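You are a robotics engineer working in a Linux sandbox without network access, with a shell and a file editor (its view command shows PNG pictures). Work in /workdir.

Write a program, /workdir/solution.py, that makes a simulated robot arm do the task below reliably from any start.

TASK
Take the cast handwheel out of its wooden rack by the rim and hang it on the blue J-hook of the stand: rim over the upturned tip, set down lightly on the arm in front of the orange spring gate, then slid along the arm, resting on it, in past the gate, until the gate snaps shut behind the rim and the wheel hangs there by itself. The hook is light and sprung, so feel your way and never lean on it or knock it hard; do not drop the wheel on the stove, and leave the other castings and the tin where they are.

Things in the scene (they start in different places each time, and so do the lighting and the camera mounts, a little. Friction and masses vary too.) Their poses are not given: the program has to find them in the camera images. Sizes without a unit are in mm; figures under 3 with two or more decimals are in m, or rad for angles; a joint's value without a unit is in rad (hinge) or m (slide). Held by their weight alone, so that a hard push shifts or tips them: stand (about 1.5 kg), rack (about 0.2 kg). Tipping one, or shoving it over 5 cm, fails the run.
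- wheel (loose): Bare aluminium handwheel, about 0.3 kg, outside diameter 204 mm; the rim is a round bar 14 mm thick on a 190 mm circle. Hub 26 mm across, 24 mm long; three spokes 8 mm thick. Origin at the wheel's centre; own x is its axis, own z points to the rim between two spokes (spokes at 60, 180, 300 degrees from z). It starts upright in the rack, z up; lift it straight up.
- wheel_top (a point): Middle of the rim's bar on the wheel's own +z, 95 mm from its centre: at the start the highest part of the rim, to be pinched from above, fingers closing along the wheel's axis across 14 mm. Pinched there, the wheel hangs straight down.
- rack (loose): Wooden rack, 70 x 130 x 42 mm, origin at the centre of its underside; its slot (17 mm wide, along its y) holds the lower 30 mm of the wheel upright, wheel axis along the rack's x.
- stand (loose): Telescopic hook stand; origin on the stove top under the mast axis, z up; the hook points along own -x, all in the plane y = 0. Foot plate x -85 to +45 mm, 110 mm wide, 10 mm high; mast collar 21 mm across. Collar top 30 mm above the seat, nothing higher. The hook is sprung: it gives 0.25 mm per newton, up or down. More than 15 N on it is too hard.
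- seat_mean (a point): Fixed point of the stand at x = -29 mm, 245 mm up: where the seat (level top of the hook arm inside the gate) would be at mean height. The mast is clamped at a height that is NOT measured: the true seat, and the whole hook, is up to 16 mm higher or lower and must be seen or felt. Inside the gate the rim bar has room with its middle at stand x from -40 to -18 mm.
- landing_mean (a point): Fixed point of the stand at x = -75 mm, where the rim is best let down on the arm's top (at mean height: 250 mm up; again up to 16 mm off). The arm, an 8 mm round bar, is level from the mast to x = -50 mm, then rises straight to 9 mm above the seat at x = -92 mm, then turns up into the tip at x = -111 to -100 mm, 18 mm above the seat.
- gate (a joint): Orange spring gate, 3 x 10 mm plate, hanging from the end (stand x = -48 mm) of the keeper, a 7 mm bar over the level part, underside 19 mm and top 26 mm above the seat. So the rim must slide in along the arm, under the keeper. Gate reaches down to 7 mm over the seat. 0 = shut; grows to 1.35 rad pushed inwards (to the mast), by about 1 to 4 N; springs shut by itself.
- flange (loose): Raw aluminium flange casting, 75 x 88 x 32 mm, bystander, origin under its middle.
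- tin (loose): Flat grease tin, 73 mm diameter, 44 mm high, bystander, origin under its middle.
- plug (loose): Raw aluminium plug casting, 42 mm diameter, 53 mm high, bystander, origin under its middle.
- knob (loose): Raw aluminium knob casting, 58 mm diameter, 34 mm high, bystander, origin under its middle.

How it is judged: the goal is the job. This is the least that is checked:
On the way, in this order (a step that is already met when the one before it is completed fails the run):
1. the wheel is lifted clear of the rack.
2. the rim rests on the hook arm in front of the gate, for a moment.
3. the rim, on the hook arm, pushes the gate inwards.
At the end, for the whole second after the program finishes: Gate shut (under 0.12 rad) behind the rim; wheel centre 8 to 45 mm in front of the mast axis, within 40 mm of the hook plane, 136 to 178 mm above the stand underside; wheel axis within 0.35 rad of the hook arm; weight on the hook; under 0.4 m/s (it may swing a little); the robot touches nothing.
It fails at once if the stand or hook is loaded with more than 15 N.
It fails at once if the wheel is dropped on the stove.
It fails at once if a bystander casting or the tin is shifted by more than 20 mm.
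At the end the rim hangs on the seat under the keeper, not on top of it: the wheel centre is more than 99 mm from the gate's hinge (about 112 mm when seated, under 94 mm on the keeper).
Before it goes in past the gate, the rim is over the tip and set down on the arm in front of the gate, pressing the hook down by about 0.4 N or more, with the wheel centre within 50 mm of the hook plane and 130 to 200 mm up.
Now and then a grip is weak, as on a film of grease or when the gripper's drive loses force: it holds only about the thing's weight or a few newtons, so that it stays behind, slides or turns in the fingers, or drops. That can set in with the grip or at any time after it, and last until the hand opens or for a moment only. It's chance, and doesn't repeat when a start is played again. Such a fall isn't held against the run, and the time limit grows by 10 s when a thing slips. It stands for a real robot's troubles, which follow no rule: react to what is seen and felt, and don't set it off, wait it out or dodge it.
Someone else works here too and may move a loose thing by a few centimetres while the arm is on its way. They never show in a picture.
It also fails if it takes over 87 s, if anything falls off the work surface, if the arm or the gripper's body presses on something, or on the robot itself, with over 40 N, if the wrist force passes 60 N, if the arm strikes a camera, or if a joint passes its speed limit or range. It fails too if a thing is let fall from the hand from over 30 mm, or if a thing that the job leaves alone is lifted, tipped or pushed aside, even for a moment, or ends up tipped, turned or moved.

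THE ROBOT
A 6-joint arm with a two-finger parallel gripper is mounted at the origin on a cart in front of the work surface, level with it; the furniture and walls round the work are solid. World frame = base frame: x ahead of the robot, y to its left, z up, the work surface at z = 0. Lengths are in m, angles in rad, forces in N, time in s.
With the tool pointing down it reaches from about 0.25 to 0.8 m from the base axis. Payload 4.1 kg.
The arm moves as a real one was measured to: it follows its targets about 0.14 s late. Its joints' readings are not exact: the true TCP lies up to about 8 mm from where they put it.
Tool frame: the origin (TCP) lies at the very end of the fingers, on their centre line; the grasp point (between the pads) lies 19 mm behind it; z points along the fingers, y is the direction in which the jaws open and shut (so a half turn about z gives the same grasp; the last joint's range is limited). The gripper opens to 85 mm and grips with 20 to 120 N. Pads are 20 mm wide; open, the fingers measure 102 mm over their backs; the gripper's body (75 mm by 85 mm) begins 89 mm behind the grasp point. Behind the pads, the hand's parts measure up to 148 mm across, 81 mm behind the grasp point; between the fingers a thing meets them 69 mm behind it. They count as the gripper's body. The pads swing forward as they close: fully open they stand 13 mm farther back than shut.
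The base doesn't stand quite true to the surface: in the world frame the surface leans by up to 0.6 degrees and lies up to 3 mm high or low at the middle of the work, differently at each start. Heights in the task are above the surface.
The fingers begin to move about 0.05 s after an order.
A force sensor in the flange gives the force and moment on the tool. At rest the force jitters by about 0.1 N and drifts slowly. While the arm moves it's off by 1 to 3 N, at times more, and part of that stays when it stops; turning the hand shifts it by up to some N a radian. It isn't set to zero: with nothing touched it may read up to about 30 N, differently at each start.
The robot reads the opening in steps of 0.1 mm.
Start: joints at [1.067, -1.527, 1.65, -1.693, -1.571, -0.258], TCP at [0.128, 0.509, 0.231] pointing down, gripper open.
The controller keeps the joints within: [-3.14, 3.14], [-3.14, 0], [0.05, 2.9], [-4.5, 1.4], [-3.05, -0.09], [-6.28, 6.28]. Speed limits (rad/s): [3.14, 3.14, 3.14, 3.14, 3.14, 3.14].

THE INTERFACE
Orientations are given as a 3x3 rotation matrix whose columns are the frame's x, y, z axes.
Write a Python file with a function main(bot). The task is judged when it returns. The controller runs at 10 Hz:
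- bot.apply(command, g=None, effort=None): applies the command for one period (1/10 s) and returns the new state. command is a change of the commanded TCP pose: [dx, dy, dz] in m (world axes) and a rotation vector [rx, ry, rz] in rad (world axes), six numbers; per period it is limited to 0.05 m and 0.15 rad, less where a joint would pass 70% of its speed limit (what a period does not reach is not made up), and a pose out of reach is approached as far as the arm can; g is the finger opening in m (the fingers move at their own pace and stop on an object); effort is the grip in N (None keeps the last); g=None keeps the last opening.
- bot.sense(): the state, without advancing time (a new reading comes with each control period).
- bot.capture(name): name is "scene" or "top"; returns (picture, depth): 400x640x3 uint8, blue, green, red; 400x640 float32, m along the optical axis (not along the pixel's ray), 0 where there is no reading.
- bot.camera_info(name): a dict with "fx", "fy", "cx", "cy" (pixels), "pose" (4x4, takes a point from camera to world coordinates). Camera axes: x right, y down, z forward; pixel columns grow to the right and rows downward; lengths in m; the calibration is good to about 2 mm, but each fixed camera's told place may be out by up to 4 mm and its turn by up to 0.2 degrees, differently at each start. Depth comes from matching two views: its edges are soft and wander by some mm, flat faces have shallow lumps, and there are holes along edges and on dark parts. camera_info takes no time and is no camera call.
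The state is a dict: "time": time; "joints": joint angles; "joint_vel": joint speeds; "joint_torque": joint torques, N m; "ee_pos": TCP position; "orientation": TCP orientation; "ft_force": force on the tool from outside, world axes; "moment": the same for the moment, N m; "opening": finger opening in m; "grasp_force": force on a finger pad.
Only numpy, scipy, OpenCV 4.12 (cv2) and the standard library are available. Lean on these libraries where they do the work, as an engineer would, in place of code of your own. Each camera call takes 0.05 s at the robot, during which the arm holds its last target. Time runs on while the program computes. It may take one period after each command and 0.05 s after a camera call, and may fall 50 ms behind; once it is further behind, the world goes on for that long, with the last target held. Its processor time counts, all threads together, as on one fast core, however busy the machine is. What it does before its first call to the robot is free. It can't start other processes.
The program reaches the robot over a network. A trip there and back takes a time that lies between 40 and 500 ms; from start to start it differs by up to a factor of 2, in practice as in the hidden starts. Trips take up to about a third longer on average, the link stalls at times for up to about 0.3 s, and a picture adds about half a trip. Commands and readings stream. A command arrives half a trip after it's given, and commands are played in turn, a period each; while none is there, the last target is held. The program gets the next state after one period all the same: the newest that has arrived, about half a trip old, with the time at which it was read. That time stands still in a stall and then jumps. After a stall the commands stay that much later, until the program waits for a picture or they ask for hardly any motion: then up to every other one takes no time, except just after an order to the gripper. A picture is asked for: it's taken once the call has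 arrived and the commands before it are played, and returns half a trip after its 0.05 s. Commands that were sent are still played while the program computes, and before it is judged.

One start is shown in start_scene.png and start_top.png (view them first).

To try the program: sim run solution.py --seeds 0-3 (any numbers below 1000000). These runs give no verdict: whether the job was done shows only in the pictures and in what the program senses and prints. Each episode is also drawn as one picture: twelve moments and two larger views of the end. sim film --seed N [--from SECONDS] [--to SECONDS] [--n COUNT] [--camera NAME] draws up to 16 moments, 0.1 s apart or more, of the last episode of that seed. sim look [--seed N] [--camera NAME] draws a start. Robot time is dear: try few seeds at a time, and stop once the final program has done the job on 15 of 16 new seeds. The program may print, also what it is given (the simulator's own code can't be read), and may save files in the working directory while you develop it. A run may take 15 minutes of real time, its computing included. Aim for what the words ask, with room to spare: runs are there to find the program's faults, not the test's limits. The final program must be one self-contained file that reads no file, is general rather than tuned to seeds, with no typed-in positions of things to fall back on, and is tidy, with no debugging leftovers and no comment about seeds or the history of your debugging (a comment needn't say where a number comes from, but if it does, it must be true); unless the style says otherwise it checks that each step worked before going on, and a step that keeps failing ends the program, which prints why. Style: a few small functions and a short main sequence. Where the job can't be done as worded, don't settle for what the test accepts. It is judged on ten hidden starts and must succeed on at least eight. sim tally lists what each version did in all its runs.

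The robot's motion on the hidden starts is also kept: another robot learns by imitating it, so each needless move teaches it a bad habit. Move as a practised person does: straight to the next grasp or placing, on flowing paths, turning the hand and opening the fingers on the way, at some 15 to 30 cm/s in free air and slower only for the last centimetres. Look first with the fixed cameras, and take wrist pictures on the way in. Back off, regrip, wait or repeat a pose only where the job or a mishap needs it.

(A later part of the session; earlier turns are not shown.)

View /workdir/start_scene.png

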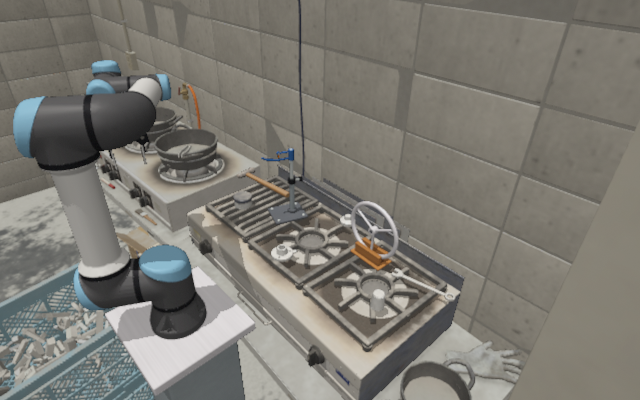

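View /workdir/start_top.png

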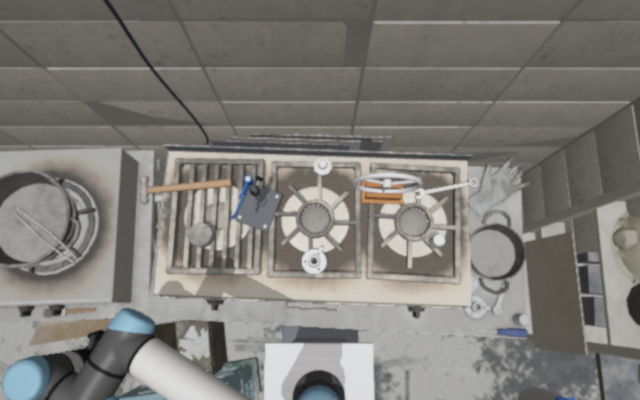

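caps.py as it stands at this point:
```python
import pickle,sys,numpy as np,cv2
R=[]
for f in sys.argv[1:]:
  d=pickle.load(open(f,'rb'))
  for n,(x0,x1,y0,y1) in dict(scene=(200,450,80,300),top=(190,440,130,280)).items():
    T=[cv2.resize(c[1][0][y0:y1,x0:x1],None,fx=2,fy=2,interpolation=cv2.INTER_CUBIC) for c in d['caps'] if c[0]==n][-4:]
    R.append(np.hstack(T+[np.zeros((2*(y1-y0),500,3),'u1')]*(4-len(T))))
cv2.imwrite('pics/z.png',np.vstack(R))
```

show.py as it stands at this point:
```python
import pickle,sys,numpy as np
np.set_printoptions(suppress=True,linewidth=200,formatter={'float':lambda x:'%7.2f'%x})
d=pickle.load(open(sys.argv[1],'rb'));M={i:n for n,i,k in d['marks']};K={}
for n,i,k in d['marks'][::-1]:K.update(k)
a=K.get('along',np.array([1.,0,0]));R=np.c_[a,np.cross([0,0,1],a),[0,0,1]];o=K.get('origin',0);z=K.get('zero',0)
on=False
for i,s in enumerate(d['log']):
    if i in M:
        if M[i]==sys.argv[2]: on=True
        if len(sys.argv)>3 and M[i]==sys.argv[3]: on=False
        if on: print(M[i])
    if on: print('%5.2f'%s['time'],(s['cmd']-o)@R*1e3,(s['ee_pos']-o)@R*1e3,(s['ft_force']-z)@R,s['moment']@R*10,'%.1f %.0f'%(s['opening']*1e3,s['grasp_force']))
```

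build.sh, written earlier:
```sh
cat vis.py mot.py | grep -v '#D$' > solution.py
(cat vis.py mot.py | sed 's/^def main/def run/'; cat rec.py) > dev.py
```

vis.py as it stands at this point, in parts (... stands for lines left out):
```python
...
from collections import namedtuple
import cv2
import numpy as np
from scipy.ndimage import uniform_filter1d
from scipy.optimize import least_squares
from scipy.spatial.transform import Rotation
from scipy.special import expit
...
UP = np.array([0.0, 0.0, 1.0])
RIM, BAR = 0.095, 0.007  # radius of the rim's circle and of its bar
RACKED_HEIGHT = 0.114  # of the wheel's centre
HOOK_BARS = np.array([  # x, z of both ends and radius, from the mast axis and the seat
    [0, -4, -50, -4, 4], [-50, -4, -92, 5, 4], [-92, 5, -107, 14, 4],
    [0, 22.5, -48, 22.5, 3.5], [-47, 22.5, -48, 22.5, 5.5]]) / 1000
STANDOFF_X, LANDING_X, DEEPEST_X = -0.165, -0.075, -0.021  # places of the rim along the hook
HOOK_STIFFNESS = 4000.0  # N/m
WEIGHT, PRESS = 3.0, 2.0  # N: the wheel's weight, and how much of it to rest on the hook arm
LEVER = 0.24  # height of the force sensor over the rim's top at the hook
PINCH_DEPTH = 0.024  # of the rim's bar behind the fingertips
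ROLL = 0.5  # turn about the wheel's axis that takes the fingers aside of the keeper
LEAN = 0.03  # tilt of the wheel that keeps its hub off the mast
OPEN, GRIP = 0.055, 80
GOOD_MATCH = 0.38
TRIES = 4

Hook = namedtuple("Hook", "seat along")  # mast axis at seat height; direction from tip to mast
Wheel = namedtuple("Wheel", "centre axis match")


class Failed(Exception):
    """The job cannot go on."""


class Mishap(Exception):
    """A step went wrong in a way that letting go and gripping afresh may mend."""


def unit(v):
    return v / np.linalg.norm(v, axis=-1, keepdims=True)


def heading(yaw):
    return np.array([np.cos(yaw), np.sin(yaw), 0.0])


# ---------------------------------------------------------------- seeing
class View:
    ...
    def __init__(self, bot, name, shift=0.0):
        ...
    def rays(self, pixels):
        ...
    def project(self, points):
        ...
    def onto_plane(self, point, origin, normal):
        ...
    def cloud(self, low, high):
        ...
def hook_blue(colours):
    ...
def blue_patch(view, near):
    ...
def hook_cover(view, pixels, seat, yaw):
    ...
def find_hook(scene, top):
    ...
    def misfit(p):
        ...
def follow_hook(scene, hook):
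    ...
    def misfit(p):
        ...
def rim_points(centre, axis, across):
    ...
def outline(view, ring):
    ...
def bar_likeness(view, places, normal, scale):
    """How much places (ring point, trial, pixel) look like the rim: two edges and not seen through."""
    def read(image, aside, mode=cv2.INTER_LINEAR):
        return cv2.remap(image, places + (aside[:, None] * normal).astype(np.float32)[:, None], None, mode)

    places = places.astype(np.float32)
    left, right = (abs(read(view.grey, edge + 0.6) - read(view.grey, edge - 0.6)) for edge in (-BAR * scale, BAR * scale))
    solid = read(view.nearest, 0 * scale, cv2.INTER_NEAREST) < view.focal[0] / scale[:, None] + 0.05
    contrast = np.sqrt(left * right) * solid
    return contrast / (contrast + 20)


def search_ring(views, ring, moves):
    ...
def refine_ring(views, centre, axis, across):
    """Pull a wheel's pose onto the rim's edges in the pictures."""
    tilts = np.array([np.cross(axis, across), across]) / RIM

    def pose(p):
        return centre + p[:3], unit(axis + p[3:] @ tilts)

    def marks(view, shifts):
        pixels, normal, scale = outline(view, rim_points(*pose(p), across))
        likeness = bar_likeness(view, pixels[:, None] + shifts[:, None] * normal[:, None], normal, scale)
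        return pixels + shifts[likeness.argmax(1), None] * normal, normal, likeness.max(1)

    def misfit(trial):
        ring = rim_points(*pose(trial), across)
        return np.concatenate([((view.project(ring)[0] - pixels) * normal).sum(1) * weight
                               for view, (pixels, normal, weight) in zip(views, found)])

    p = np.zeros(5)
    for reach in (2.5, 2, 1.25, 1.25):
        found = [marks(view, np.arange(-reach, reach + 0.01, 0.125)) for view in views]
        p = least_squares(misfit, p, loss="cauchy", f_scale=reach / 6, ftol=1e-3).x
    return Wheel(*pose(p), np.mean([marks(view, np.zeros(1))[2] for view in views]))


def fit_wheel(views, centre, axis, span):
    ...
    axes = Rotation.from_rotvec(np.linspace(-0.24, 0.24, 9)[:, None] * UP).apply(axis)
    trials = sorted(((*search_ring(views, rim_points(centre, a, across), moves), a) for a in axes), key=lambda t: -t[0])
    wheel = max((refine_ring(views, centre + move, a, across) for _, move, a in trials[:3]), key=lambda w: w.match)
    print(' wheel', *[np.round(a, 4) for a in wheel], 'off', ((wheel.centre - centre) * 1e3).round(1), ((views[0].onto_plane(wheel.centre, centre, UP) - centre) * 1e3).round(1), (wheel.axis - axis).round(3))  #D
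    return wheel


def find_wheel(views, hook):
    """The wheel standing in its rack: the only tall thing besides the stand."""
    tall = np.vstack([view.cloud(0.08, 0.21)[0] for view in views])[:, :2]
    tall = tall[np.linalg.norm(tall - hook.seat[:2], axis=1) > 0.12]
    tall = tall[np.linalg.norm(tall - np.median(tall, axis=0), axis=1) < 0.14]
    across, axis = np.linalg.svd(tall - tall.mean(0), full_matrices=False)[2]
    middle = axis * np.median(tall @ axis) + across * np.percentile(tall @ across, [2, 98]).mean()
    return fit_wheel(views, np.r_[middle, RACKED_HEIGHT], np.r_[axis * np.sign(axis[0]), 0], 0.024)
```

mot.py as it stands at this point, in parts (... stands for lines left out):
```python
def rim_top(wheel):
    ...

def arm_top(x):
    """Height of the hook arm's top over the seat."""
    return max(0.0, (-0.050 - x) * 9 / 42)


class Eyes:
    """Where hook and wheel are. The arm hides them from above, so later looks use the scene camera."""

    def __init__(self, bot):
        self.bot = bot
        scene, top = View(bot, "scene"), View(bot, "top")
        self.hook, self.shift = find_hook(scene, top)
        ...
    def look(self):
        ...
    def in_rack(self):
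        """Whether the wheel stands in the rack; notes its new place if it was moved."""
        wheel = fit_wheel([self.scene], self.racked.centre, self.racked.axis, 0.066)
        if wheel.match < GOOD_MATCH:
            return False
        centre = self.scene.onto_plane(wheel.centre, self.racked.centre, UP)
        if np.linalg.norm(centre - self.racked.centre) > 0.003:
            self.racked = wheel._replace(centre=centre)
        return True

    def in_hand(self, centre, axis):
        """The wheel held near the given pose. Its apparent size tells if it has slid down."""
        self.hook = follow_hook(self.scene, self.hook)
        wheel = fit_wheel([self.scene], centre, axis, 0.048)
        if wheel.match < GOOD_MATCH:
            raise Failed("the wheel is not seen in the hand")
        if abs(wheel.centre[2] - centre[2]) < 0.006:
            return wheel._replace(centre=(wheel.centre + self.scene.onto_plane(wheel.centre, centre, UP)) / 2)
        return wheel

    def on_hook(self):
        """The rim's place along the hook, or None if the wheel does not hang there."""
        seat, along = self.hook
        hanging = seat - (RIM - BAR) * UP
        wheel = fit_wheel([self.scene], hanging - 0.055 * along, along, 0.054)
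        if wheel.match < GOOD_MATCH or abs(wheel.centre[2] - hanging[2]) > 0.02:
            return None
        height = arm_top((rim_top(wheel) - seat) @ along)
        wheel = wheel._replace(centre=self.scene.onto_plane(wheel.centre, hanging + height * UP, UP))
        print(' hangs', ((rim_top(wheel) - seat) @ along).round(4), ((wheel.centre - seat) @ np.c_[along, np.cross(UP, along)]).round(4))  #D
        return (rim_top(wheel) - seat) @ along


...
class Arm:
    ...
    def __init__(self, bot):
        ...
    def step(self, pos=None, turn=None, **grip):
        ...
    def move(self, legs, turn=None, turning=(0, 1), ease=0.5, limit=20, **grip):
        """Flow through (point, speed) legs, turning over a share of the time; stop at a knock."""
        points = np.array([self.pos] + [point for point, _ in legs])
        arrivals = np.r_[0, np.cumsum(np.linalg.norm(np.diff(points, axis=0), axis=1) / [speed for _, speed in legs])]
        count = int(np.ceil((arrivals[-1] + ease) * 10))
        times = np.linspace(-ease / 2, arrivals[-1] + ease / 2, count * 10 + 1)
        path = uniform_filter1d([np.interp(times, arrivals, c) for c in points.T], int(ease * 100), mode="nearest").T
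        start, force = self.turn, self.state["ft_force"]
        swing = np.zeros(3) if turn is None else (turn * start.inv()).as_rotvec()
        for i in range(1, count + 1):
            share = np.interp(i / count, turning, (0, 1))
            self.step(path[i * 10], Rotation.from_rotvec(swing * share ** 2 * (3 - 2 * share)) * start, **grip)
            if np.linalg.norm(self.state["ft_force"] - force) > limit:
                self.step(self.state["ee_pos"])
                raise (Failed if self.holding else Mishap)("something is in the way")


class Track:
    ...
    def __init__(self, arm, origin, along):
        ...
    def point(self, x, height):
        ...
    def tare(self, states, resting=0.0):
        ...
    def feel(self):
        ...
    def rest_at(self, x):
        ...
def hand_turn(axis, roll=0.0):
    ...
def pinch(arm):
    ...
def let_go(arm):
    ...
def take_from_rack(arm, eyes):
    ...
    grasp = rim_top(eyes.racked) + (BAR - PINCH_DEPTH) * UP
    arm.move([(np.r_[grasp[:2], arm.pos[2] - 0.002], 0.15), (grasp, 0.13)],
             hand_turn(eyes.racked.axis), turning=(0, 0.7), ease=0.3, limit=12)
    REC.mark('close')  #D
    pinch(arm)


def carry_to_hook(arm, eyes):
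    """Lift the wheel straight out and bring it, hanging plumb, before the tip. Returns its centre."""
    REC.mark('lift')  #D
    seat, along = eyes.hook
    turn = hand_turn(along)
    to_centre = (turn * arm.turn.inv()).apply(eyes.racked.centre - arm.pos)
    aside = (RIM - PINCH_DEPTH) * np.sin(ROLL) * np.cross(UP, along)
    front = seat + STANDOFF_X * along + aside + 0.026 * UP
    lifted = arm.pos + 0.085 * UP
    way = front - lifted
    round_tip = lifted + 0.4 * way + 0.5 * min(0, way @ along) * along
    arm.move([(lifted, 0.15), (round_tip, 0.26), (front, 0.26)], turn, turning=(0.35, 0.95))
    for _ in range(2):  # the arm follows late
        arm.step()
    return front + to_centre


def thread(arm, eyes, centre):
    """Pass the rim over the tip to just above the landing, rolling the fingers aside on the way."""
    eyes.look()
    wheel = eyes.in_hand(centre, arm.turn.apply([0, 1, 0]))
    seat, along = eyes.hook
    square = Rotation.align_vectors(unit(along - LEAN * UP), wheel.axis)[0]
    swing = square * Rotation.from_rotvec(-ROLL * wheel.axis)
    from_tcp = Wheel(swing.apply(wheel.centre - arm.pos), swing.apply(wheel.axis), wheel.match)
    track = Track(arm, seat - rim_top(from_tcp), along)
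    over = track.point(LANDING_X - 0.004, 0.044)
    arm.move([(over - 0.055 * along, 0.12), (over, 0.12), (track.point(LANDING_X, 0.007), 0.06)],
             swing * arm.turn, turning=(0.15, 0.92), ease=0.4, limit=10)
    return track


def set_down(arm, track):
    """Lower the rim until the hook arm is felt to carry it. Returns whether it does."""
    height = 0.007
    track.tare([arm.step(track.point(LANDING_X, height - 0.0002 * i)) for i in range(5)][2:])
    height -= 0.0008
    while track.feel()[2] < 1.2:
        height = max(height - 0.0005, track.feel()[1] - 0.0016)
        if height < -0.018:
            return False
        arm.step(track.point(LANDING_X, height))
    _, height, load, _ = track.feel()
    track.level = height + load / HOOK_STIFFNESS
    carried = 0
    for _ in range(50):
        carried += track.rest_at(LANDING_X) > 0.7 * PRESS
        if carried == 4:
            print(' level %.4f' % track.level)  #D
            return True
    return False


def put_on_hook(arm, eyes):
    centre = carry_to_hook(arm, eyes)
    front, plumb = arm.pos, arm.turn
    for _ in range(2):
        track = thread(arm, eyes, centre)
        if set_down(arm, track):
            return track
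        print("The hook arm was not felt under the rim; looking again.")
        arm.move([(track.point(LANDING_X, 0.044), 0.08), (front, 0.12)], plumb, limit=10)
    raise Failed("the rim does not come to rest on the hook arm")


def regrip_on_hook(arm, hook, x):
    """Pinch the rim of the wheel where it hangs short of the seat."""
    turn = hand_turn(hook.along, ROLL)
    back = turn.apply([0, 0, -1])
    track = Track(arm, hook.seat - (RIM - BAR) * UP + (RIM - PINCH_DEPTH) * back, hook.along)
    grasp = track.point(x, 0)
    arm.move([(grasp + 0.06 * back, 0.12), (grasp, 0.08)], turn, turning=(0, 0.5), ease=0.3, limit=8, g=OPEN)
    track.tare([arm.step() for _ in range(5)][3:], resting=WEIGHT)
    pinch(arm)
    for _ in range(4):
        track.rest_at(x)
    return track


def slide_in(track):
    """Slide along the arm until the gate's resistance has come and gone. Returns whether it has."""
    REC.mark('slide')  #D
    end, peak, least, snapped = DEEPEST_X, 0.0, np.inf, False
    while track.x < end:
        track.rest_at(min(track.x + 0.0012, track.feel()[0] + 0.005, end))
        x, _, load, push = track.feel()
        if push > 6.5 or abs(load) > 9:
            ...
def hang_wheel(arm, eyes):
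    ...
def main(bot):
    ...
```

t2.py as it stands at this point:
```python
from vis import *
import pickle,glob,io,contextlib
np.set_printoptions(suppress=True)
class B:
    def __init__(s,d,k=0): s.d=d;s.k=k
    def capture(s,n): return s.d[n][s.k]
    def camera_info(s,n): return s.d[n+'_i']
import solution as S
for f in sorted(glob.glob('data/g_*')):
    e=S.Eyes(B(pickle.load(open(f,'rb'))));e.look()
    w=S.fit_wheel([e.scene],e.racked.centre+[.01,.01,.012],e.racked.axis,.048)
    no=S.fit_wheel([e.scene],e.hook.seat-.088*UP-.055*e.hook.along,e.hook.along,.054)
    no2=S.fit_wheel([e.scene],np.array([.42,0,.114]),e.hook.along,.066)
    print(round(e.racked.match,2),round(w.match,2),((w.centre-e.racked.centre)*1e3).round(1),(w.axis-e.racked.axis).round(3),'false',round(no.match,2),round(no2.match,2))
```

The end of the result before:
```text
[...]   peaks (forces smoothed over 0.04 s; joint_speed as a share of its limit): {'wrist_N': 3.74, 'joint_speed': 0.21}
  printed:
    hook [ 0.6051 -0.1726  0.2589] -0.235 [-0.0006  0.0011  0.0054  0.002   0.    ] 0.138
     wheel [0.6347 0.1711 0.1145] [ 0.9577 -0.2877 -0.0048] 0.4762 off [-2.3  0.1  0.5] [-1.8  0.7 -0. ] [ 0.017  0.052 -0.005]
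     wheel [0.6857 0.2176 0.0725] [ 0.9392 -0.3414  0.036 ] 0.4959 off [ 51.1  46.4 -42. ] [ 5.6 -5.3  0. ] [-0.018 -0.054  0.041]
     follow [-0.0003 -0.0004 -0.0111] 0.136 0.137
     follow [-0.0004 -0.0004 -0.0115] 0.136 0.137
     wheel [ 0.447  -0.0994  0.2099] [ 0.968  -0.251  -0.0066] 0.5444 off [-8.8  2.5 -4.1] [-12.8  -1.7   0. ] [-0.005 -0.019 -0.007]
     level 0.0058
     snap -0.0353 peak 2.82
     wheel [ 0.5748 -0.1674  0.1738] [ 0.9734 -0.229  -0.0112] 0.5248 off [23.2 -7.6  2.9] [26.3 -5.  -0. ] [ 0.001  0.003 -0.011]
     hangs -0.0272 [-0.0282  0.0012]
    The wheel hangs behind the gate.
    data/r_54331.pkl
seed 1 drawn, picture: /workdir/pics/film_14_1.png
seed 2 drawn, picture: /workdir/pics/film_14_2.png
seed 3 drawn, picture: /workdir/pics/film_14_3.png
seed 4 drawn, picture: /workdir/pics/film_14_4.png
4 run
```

```bash
cd /workdir; python3 - <<'E'
import re
def rep(s,a,b):
    assert a in s,a
    return s.replace(a,b)
def between(s,a,b,new): return s[:s.index(a)]+new+s[s.index(b):]
s=open('vis.py').read()
s=rep(s,'''may mend."""
''','''may mend."""


class Blocked(Mishap):
    """A free move met something."""
''')
s=rep(s,"two edges and not seen through.","two edges at the right depth.")
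s=rep(s,'''    solid = read(view.nearest, 0 * scale, cv2.INTER_NEAREST) < view.focal[0] / scale[:, None] + 0.05
    contrast = np.sqrt(left * right) * solid
''','''    depth = read(view.nearest, 0 * scale, cv2.INTER_NEAREST)
    contrast = np.sqrt(left * right) * ((depth == 0) | (abs(depth - view.focal[0] / scale[:, None]) < 0.05))
''')
s=rep(s,'''edges in the pictures."""''','''edges. One view tells no range, so then the height is kept."""''')
s=rep(s,'''        return np.concatenate([((view.project(ring)[0] - pixels) * normal).sum(1) * weight
                               for view, (pixels, normal, weight) in zip(views, found)])
''','''        gaps = [((view.project(ring)[0] - pixels) * normal).sum(1) * weight
                for view, (pixels, normal, weight) in zip(views, found)]
        return np.append(gaps, trial[2] / (0.0002 if len(views) == 1 else 0.01))
''')
s=rep(s,"def find_wheel(",'''def range_wheel(scene, top, wheel):
    """Slide a wheel seen by the scene camera along that line of sight until the top camera agrees."""
    across = np.eye(3)[np.argmin(abs(wheel.axis))]
    sight = wheel.centre - scene.eye
    moves = np.arange(-0.036, 0.013, 0.001)[:, None] * sight / sight[2]
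    score, move = search_ring([top], rim_points(wheel.centre, wheel.axis, across), moves)
    print(' range', round(score, 3), (move * 1e3).round(1))  #D
    if score < 0.07:
        return wheel
    return refine_ring([scene, top], wheel.centre + move, wheel.axis, across)


def find_wheel(''')
s=s.replace("GOOD_MATCH = 0.38","GOOD_MATCH = 0.33")
open('vis.py','w').write(s)
s=open('mot.py').read()
s=rep(s,'''        centre = self.scene.onto_plane(wheel.centre, self.racked.centre, UP)
        if np.linalg.norm(centre - self.racked.centre) > 0.003:
            self.racked = wheel._replace(centre=centre)
''','''        if np.linalg.norm(rim_top(wheel) - rim_top(self.racked)) > 0.005:
            self.racked = wheel
''')
s=between(s,"    def in_hand","    def on_hook",'''    def in_hand(self, centre, axis):
        """The wheel held near the given pose, where the rolled hand leaves it in sight of both cameras."""
        self.look()
        top = View(self.bot, "top", -self.shift)
        self.hook = follow_hook(self.scene, self.hook)
        wheel = fit_wheel([self.scene], centre, axis, 0.048)
        if wheel.match < GOOD_MATCH:
            raise Failed("the wheel is not seen in the hand")
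        return range_wheel(self.scene, top, wheel)

''')
s=rep(s," or abs(wheel.centre[2] - hanging[2]) > 0.02","")
s=rep(s,"The arm hides them from above, so later looks use the scene camera.","The arm often hides them from above, so later looks lean on the scene camera.")
s=rep(s,'raise (Failed if self.holding else Mishap)(','raise Blocked(')
s=between(s,"def carry_to_hook","def regrip_on_hook",'''def carry_to_hook(arm, eyes):
    """Lift the wheel straight out and bring it before the tip, fingers rolled aside. Returns its centre."""
    REC.mark('lift')  #D
    seat, along = eyes.hook
    turn = hand_turn(along, ROLL)
    centre = seat + STANDOFF_X * along + (0.034 - RIM + BAR) * UP
    front = centre - (turn * arm.turn.inv()).apply(eyes.racked.centre - arm.pos)
    lifted = arm.pos + 0.085 * UP
    way = front - lifted
    round_tip = lifted + 0.4 * way + 0.5 * min(0, way @ along) * along
    try:
        arm.move([(lifted, 0.15), (round_tip, 0.26), (front, 0.26)], turn, turning=(0.35, 0.95))
    except Blocked:
        raise Failed("the wheel met something on its way to the hook") from None
    for _ in range(3):  # the arm follows late
        arm.step()
    return centre


def thread(arm, eyes, centre):
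    """Pass the rim over the tip to just above the landing, making up for any turn in the fingers."""
    wheel = eyes.in_hand(centre, arm.turn.apply([0, 1, 0]))
    seat, along = eyes.hook
    print(' inhand', ((wheel.centre - centre) @ np.c_[along, np.cross(UP, along), UP] * 1e3).round(1), (wheel.axis - along).round(3))  #D
    sagged = (wheel.centre - centre) @ np.cross(UP, wheel.axis) / RIM
    sagged = min(sagged, ROLL) if sagged > 0.12 else 0.0
    square = Rotation.align_vectors(unit(along + LEAN * UP * -1), wheel.axis)[0]
    swing = square * Rotation.from_rotvec(-sagged * wheel.axis)
    from_tcp = Wheel(swing.apply(wheel.centre - arm.pos), swing.apply(wheel.axis), wheel.match)
    track = Track(arm, seat - rim_top(from_tcp), along)
    track.tare([arm.bot.sense()])
    over = track.point(LANDING_X - 0.002, 0.028 + 0.03 * sagged)
    hover = 0.005 + 0.01 * sagged
    arm.move([(over - 0.06 * along, 0.12), (over, 0.1), (track.point(LANDING_X, hover), 0.05)],
             swing * arm.turn, turning=(0, 0.7), ease=0.4, limit=5)
    return track, hover


def set_down(arm, track, height):
    """Lower the rim until the hook arm is felt to carry it. Returns whether it does."""
    states = [arm.step(track.point(LANDING_X, height - 0.0002 * i)) for i in range(5)]
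    touching = track.feel()[2] > 2 and np.linalg.norm(arm.state["moment"] - track.moment) > 0.15
    print(' hover', np.round(track.feel(), 4), touching)  #D
    if not touching:
        track.tare(states[2:])
    height -= 0.0008
    while track.feel()[2] < 1.2:
        height = max(height - 0.0005, track.feel()[1] - 0.002)
        if height < -0.012:
            return False
        arm.step(track.point(LANDING_X, height))
    _, height, load, _ = track.feel()
    track.level = height + load / HOOK_STIFFNESS
    carried = 0
    for _ in range(60):
        carried += track.rest_at(LANDING_X) > 0.7 * PRESS
        if carried == 4:
            print(' level %.4f' % track.level)  #D
            return True
    return False


def put_on_hook(arm, eyes):
    centre = carry_to_hook(arm, eyes)
    front, turn = arm.pos, arm.turn
    for _ in range(TRIES):
        try:
            track, height = thread(arm, eyes, centre)
            if set_down(arm, track, height):
                return track
            print("The hook arm was not felt under the rim; looking again.")
        except Blocked:
            print("The wheel touched the hook on the way in; looking again.")
        raised = np.r_[arm.pos[:2], max(front[2], arm.pos[2])]
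        out = raised + ((front - raised) @ eyes.hook.along) * eyes.hook.along
        arm.move([(raised, 0.05), (out, 0.08), (front, 0.08)], turn, turning=(0.5, 1), limit=np.inf)
        for _ in range(3):
            arm.step()
    raise Failed("the rim does not come to rest on the hook arm")


''').replace("along + LEAN * UP * -1","along - LEAN * UP")
open('mot.py','w').write(s)
E
sh build.sh; sed -i 's/\[.01,.01,.012\]/[.02,-.03,0]/' t2.py; python3 t2.py;  sim run dev.py --seeds 1-3; python3 caps.py data/r_{71543,05543}.pkl
```

View /workdir/pics/z.png

```text
0.5 0.52 [ 0.7  0.5 -0. ] [-0.004  0.012  0.018] false 0.18 0.17
0.55 0.59 [-0.1 -0.  -0. ] [-0.001  0.008  0.006] false 0.25 0.17
0.56 0.6 [-0.2  0.2 -0. ] [ 0.     0.001 -0.002] false 0.16 0.19
0.54 0.58 [-0.8 -0.2  0. ] [-0.001 -0.003 -0.009] false 0.18 0.29
0.57 0.65 [0.2 0.2 0. ] [-0.    -0.003 -0.004] false 0.29 0.21
0.47 0.56 [ 5.8 -4.2 -0. ] [-0.026 -0.073  0.045] false 0.14 0.2
0.53 0.6 [ 0.2 -0.5 -0. ] [0.    0.003 0.009] false 0.16 0.25
0.54 0.61 [-0.3  0.1  0. ] [-0.    -0.002 -0.007] false 0.19 0.2
seed 1: ran (20.26 s, 0.58 s of it while the program computed)
  peaks (forces smoothed over 0.04 s; joint_speed as a share of its limit): {'wrist_N': 3.75, 'joint_speed': 0.38}
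  printed:
    hook [0.6032 0.1993 0.2546] -0.061 [-0.004  -0.0045  0.009  -0.012   0.0028] 0.138
     wheel [ 0.5863 -0.1678  0.1141] [ 0.951   0.3089 -0.0112] 0.4948 off [ -1.1 -11.9   0.1] [ -1.  -11.9   0. ] [-0.014  0.046 -0.011]
     wheel [ 0.5866 -0.1677  0.1141] [0.9451 0.3267 0.0066] 0.4948 off [ 0.3  0.1 -0. ] [ 0.3  0.1 -0. ] [-0.006  0.018  0.018]
     follow [-0.0005 -0.0007 -0.0151] 0.12 0.121
     follow [-0.0006 -0.0008 -0.0167] 0.121 0.122
     wheel [0.4389 0.2096 0.2006] [ 0.9984 -0.0553  0.0093] 0.5056 off [ 0.4  0.1 -0. ] [0.4 0.1 0. ] [0.    0.006 0.009]
     range 0.222 [ 3.8  5.9 -4. ]
     inhand [ 1.8  2.9 -1.9] [0.    0.005 0.012]
     hover [-0.0751  0.0043 -0.23   -0.5279] False
     level -0.0012
     snap -0.0357 peak 2.49
     wheel [0.574  0.2026 0.1666] [ 0.9973 -0.0723 -0.014 ] 0.4929 off [25.8 -0.1 -0. ] [25.8 -0.1  0. ] [-0.001 -0.011 -0.014]
     hangs -0.028 [-0.0293  0.0015]
    The wheel hangs behind the gate.
    data/r_71543.pkl
seed 2: ran (18.45 s, 0.6 s of it while the program computed)
  peaks (forces smoothed over 0.04 s; joint_speed as a share of its limit): {'wrist_N': 3.24, 'joint_speed': 0.19}
  printed:
    hook [ 0.6085 -0.1482  0.2502] -0.318 [-0.0027  0.0023  0.0055  0.0008 -0.0033] 0.127
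     wheel [0.5823 0.1544 0.1166] [ 0.9601 -0.2798 -0.0017] 0.5387 off [-2.8 -5.6  2.6] [ 0.1 -2.2  0. ] [ 0.007  0.024 -0.002]
     wheel [0.5815 0.1538 0.1166] [ 0.9606 -0.2777 -0.01  ] 0.5743 off [-0.8 -0.6  0. ] [-0.8 -0.6 -0. ] [ 0.001  0.002 -0.008]
     follow [0.0001 0.0001 0.0061] 0.13 0.13
     follow [-0.0001 -0.     -0.0026] 0.128 0.128
     wheel [ 0.4512 -0.0964  0.1962] [ 0.9488 -0.3158  0.0096] 0.5403 off [-0.5  0.2 -0. ] [-0.5  0.2 -0. ] [-0.001 -0.003  0.01 ]
     range 0.163 [-0. -0.  0.]
     inhand [-0.2  0.8 -0.5] [-0.001 -0.003  0.01 ]
     hover [-0.0751  0.0042  0.0651 -0.3291] False
     level 0.0007
     snap -0.0354 peak 2.70
     wheel [ 0.5796 -0.138   0.1622] [ 0.9522 -0.3054 -0.0086] 0.4579 off [23.3 -7.1  0. ] [23.3 -7.1  0. ] [ 0.002  0.007 -0.009]
     hangs -0.0298 [-0.0306  0.0006]
    The wheel hangs behind the gate.
    data/r_70608.pkl
seed 3: ran (25.81 s, 0.65 s of it while the program computed)
  peaks (forces smoothed over 0.04 s; joint_speed as a share of its limit): {'wrist_N': 4.39, 'joint_speed': 0.37}; upsets: ['stand was moved 25 mm at 10.1 s']
  printed:
    hook [0.5638 0.1452 0.2456] -0.225 [-0.0051 -0.0012  0.0043 -0.01   -0.0011] 0.139
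     wheel [ 0.5655 -0.1715  0.1142] [0.9985 0.0539 0.0097] 0.5527 off [ -2.5 -13.    0.2] [ -2.3 -12.8  -0. ] [-0.001  0.031  0.01 ]
     wheel [ 0.5648 -0.172   0.1142] [0.9978 0.0641 0.0192] 0.4689 off [-0.7 -0.5 -0. ] [-0.7 -0.5 -0. ] [-0.001  0.01   0.009]
     follow [-0.      0.     -0.0005] 0.124 0.124
     follow [0.0002 0.0002 0.0127] 0.137 0.138
     wheel [0.3992 0.1745 0.1916] [ 0.9743 -0.2237  0.0267] 0.4456 off [-3.8 -7.6 -0. ] [-3.8 -7.6  0. ] [-0.    -0.     0.027]
     range 0.206 [ 6.6 10.2 -7. ]
     inhand [ 1.3  1.  -5.5] [-0.    -0.001  0.018]
     hover [-0.0751  0.0045  0.0957 -0.5195] False
     level -0.0022
     snap -0.0456 peak 3.29
     wheel [0.5285 0.1685 0.1576] [ 0.9921 -0.1254 -0.0101] 0.485 off [18.3 11.   0. ] [18.3 11.  -0. ] [ 0.017  0.098 -0.01 ]
     hangs -0.0386 [-0.0396  0.0148]
     wheel [0.5434 0.1676 0.1576] [ 0.9777 -0.2054 -0.0427] 0.4978 off [33.2 10.1  0. ] [33.2 10.1  0. ] [ 0.003  0.018 -0.043]
     hangs -0.0208 [-0.0249  0.0172]
    The wheel hangs behind the gate.
    data/r_05543.pkl
seed 1 drawn, picture: /workdir/pics/film_17_1.png
seed 2 drawn, picture: /workdir/pics/film_17_2.png
seed 3 drawn, picture: /workdir/pics/film_17_3.png
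3 run
```

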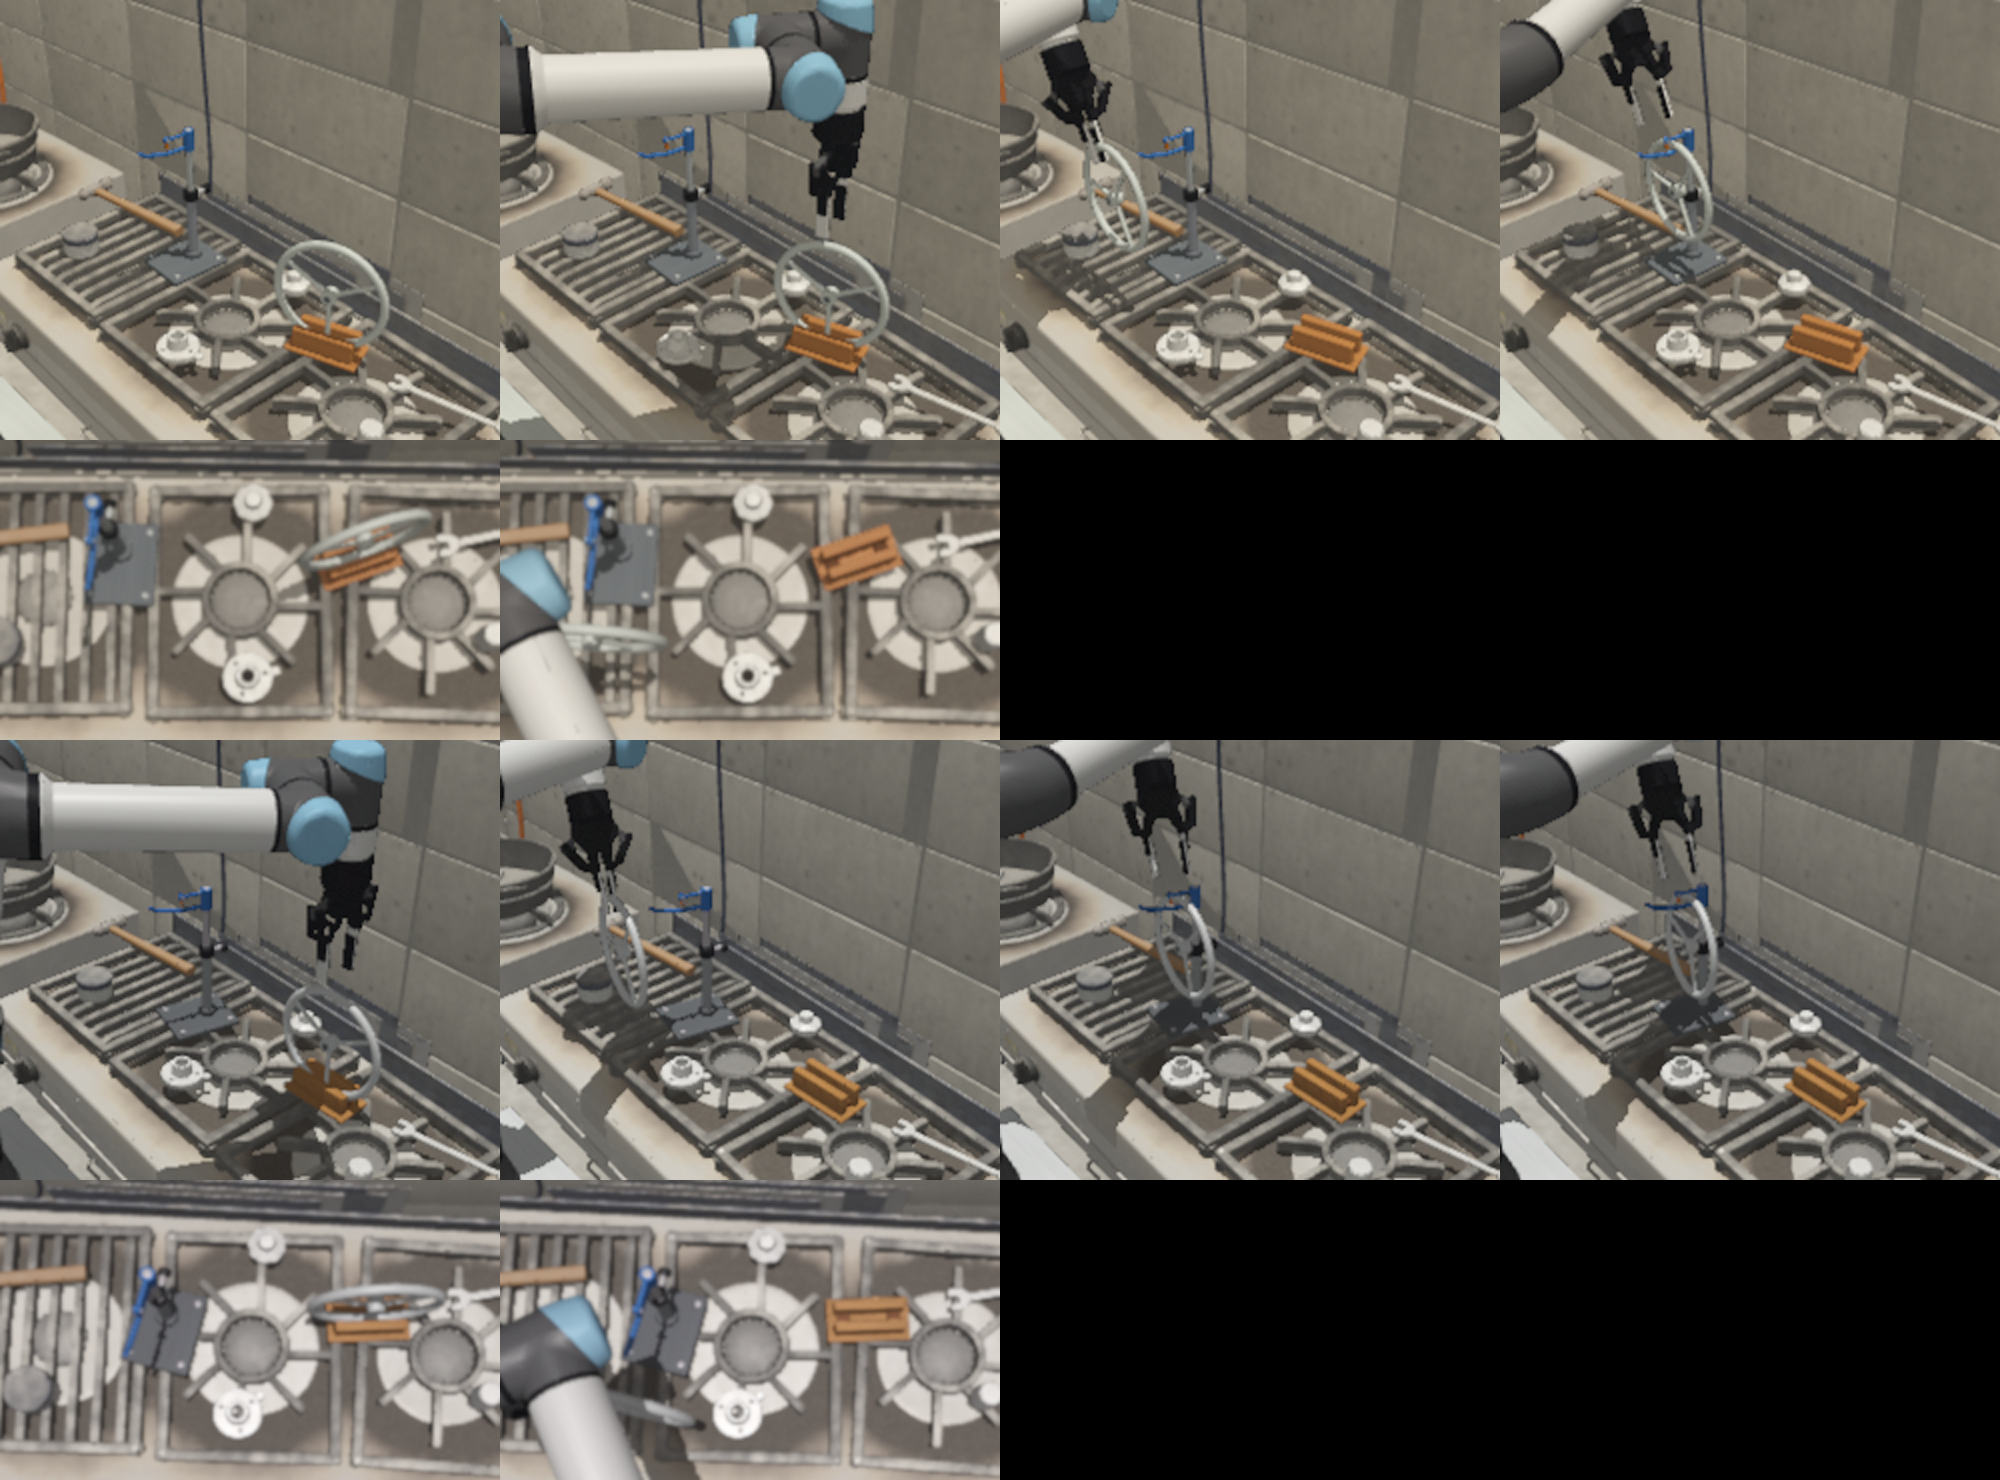

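```bash
cd /workdir; python3 show.py data/r_05543.pkl lift open | awk 'NR>22 && (NR<70 || NR%2==0)' | cut -c1-125; python3 -c "
import pickle
d=pickle.load(open('data/r_05543.pkl','rb'));print([(c[0],c[2],d['log'][c[2]-1]['time']) for c in d['caps']])"; sim film --seed 3 --from 8.8 --to 11 --n 12
```

View /workdir/pics/film_17_3.png

```text
 8.18 [-151.01 -112.68   33.79] [-142.36 -160.89   35.87] [  -0.21   -1.14    0.19] [   7.61    0.48   -0.18] 9.3 81
 8.28 [-153.92  -87.42   32.59] [-147.12 -137.07   34.86] [  -0.45    0.25    0.91] [   8.88    0.13   -0.09] 9.3 81
 8.38 [-156.84  -62.15   31.39] [-150.48 -112.23   33.75] [  -0.22   -0.90    1.86] [  10.20   -0.33    0.04] 9.3 81
 8.48 [-159.47  -39.42   30.31] [-153.46  -87.04   32.62] [   0.88    0.06    0.48] [  11.32   -0.34    0.11] 9.3 81
 8.57 [-161.51  -21.74   29.47] [-156.07  -64.49   31.55] [   1.34    0.40    0.14] [  12.40   -0.35    0.00] 9.3 81
 8.68 [-162.97   -9.12   28.87] [-158.93  -40.67   30.33] [   0.70    0.70    0.57] [  13.57   -0.36    0.03] 9.3 81
 8.78 [-163.84   -1.55   28.51] [-161.08  -23.23   29.38] [  -0.40    0.72   -0.05] [  14.36   -0.30    0.04] 9.3 81
 8.88 [-164.13    0.97   28.39] [-162.68  -10.70   28.67] [   0.48    0.11   -0.29] [  14.49   -0.33    0.11] 9.3 81
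 8.97 [-164.13    0.97   28.39] [-163.58   -3.68   28.30] [   1.32    0.66   -0.05] [  14.72   -0.37    0.03] 9.3 81
 9.08 [-164.13    0.97   28.39] [-164.06   -0.10   28.18] [   0.26    0.96   -0.28] [  14.15   -0.34    0.05] 9.3 81
 9.18 [-164.13    0.97   28.39] [-164.18    0.76   28.14] [   0.22   -0.07   -0.20] [  13.65   -0.53    0.19] 9.3 81
tare
 9.68 [-163.17    0.93   28.58] [-164.20    1.02   28.19] [   0.13   -0.28   -0.15] [  13.48   -0.52    0.15] 9.3 81
 9.78 [-159.46    0.80   29.32] [-163.86    0.99   28.26] [  -0.21   -0.05    0.08] [  13.48   -0.20   -0.21] 9.3 81
 9.87 [-153.01    0.58   30.56] [-162.37    0.96   28.58] [  -0.34    0.25   -0.14] [  13.66   -0.16   -0.21] 9.3 81
 9.96 [-144.12    0.34   31.91] [-158.91    0.87   29.29] [  -0.37    0.02   -0.33] [  13.70    0.04   -0.16] 9.3 81
10.07 [-133.83    0.13   33.07] [-151.40    0.66   30.61] [   0.36    1.11   -0.33] [  13.58   -0.66    0.26] 9.3 81
10.18 [-123.92    0.02   33.68] [-143.16    0.47   31.79] [  -0.62    0.15   -0.17] [  13.48   -0.33   -0.16] 9.3 81
10.28 [-114.39    0.00   33.79] [-133.67    0.34   32.78] [  -0.75    1.03   -0.20] [  16.79    2.80   -2.02] 9.3 83
10.38 [-104.94    0.00   33.79] [-123.95    0.25   33.33] [  -0.20    0.90   -0.23] [  13.39   -1.27    0.29] 9.3 81
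10.47 [ -95.49    0.00   33.79] [-115.12    0.16   33.55] [  -0.43    0.13   -0.39] [  13.53   -1.08    0.11] 9.3 81
10.57 [ -87.27   -0.00   33.15] [-104.84    0.13   33.59] [  -0.24    0.44   -0.40] [  13.40   -1.22    0.16] 9.3 81
10.67 [ -81.31   -0.00   31.33] [ -96.46    0.13   33.43] [  -0.02   -0.08   -0.37] [  13.46   -1.61    0.25] 9.3 81
10.77 [ -77.61   -0.00   28.34] [ -88.48    0.10   32.63] [   0.05    0.21   -0.35] [  13.38   -1.77    0.28] 9.3 81
10.87 [ -76.18   -0.00   24.17] [ -82.47    0.07   30.85] [   0.35    0.05   -0.11] [  13.37   -2.04    0.30] 9.3 81
10.97 [ -75.78   -0.00   19.46] [ -78.63    0.05   27.86] [   0.24    0.39    0.23] [  13.26   -1.73    0.13] 9.3 81
11.07 [ -75.43   -0.00   15.42] [ -76.70    0.04   23.51] [   0.21    0.58   -0.47] [  13.45   -1.83    0.22] 9.3 81
11.17 [ -75.19   -0.00   12.56] [ -76.00    0.08   19.59] [   0.03    0.75    0.22] [  13.83   -1.48    0.01] 9.3 81
11.28 [ -75.04   -0.00   10.87] [ -75.63    0.18   16.31] [  -0.01    1.35    0.08] [  15.55   -1.52    0.02] 9.3 82
11.38 [ -75.00   -0.00   10.36] [ -75.41    0.07   13.99] [   0.25    0.63    0.25] [  13.62   -1.76    0.16] 9.3 81
11.47 [ -75.00    0.00   10.36] [ -75.26    0.06   12.03] [  -0.16    0.39   -0.31] [  13.60   -1.69    0.10] 9.3 81
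11.57 [ -75.00    0.00   10.16] [ -75.15    0.06   10.68] [  -0.15    0.39    0.02] [  13.62   -1.71    0.11] 9.3 81
11.68 [ -75.00    0.00    9.96] [ -75.10    0.06   10.24] [   0.02    0.10    0.05] [  13.53   -1.65    0.11] 9.3 81
11.78 [ -75.00    0.00    9.76] [ -75.08    0.06   10.04] [   0.10    0.26    0.07] [  13.59   -1.71    0.04] 9.3 81
11.88 [ -75.00    0.00    9.56] [ -75.08    0.06    9.84] [   0.13    0.24    0.10] [  13.53   -1.58    0.01] 9.3 81
tare
11.97 [ -75.00    0.00    9.06] [ -75.08    0.06    9.63] [   0.19    0.37   -0.15] [  13.36   -1.65    0.08] 9.3 81
12.07 [ -75.00    0.00    8.56] [ -75.07    0.05    9.43] [   0.27    0.13   -0.07] [  13.49   -1.61    0.03] 9.3 81
12.16 [ -75.00    0.00    8.06] [ -75.07    0.06    9.16] [   0.23    0.29   -0.19] [  13.49   -1.63    0.13] 9.3 81
12.28 [ -75.00    0.00    7.56] [ -75.08    0.06    8.63] [   0.30    0.37    0.19] [  13.50   -1.61    0.19] 9.3 81
12.38 [ -75.00    0.00    7.06] [ -75.08    0.05    8.13] [   0.01    0.22    0.23] [  13.49   -1.65   -0.06] 9.3 81
12.47 [ -75.00    0.00    6.56] [ -75.08    0.06    7.63] [   0.04    0.07    0.05] [  13.52   -1.76    0.09] 9.3 81
12.57 [ -75.00    0.00    6.06] [ -75.08    0.06    7.13] [   0.31    0.59    0.14] [  13.57   -1.70    0.05] 9.3 81
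12.68 [ -75.00    0.00    5.56] [ -75.08    0.06    6.63] [   0.35    0.37   -0.09] [  13.53   -1.72    0.08] 9.3 81
12.77 [ -75.00    0.00    5.06] [ -75.08    0.07    6.18] [   0.18    0.18    0.26] [  13.50   -1.75    0.17] 9.3 81
12.88 [ -75.00    0.00    4.56] [ -75.08    0.06    5.64] [  -0.01    0.41    0.13] [  13.46   -1.63    0.04] 9.3 81
12.97 [ -75.00    0.00    4.06] [ -75.08    0.05    5.13] [   0.38    0.48   -0.10] [  13.45   -1.67    0.12] 9.3 81
13.07 [ -75.00    0.00    3.56] [ -75.09    0.07    4.68] [   0.01    0.62   -0.17] [  13.61   -1.66    0.19] 9.3 81
13.28 [ -75.00    0.00    2.56] [ -75.07    0.06    3.63] [  -0.05   -0.25    0.13] [  13.50   -1.70    0.10] 9.3 81
13.47 [ -75.00    0.00    1.56] [ -75.02    0.06    2.78] [   0.53    0.80    2.10] [  11.28   -1.68    0.14] 9.3 81
13.68 [ -75.00    0.00    2.71] [ -74.96    0.06    1.98] [   0.68    1.30    3.95] [   9.14   -1.68    0.38] 9.3 82
13.88 [ -75.00    0.00    2.63] [ -74.97    0.09    2.59] [   0.46    0.90    2.37] [  11.23   -1.99    0.34] 9.3 81
13.97 [ -73.80   -0.00    2.39] [ -74.96    0.08    2.60] [   0.54    1.22    2.35] [  11.41   -2.36    0.76] 9.3 81
14.18 [ -71.40   -0.00    1.91] [ -74.38    0.10    2.47] [   0.27    1.17    2.59] [  11.60   -1.29    0.11] 9.3 81
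14.37 [ -69.00    0.00    1.41] [ -72.34    0.12    2.03] [  -0.59    1.01    2.57] [  11.30    1.00   -1.53] 9.3 81
14.57 [ -66.60    0.00    0.92] [ -69.90    0.11    1.52] [  -1.66    1.01    2.63] [  11.18    1.91   -2.22] 9.3 81
14.77 [ -64.20   -0.00    0.40] [ -67.63    0.12    1.03] [  -2.05    1.07    2.42] [  11.35    2.57   -2.60] 9.3 81
14.93 [ -61.80   -0.00   -0.09] [ -65.66    0.14    0.61] [  -2.07    1.10    2.90] [  11.48    3.22   -3.05] 9.3 81
15.18 [ -60.66   -0.00   -0.28] [ -62.87    0.17    0.05] [  -2.39    1.73    4.29] [  10.65    5.34   -4.63] 9.3 81
15.38 [ -58.26    0.00   -0.49] [ -61.34    0.13   -0.17] [  -2.56    1.48    4.66] [   8.95    5.71   -4.72] 9.3 82
15.57 [ -55.86    0.00   -0.78] [ -59.07    0.13   -0.38] [  -2.58    1.00    4.36] [   8.13    5.80   -4.77] 9.3 82
15.78 [ -53.46    0.00   -0.96] [ -56.66    0.13   -0.60] [  -2.35    1.57    5.22] [   7.52    6.03   -4.74] 9.3 82
15.97 [ -51.06    0.00   -1.10] [ -54.26    0.13   -0.78] [  -2.38    1.16    5.80] [   7.25    6.05   -4.84] 9.3 82
16.18 [ -48.66   -0.00   -0.96] [ -51.83    0.15   -0.90] [  -2.46    1.46    5.88] [   7.19    5.86   -4.52] 9.3 82
16.38 [ -46.26   -0.00   -0.39] [ -49.40    0.14   -0.81] [  -2.20    1.39    6.07] [   7.50    4.58   -3.74] 9.3 82
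16.57 [ -43.86   -0.00   -0.01] [ -47.02    0.15   -0.41] [  -1.17    1.68    4.78] [   8.80    2.13   -2.04] 9.3 82
16.77 [ -41.46   -0.00    0.19] [ -44.57    0.10   -0.02] [  -1.08    1.00    3.94] [   8.83    0.98   -1.24] 9.3 82
16.98 [ -39.06   -0.00    0.33] [ -42.09    0.10    0.19] [  -0.79    1.39    3.67] [   9.47    0.76   -1.29] 9.3 81
17.18 [ -38.64   -0.00    0.53] [ -39.74    0.09    0.33] [  -0.32    1.62    3.10] [   9.96    0.40   -0.90] 9.3 81
[('scene', 0, 24.25), ('top', 0, 24.25), ('scene', 37, 4.225), ('scene', 84, 9.1833), ('top', 84, 9.1833), ('scene', 172, 18.375), ('scene', 228, 24.25)]
picture: /workdir/pics/part_0_3.png
```

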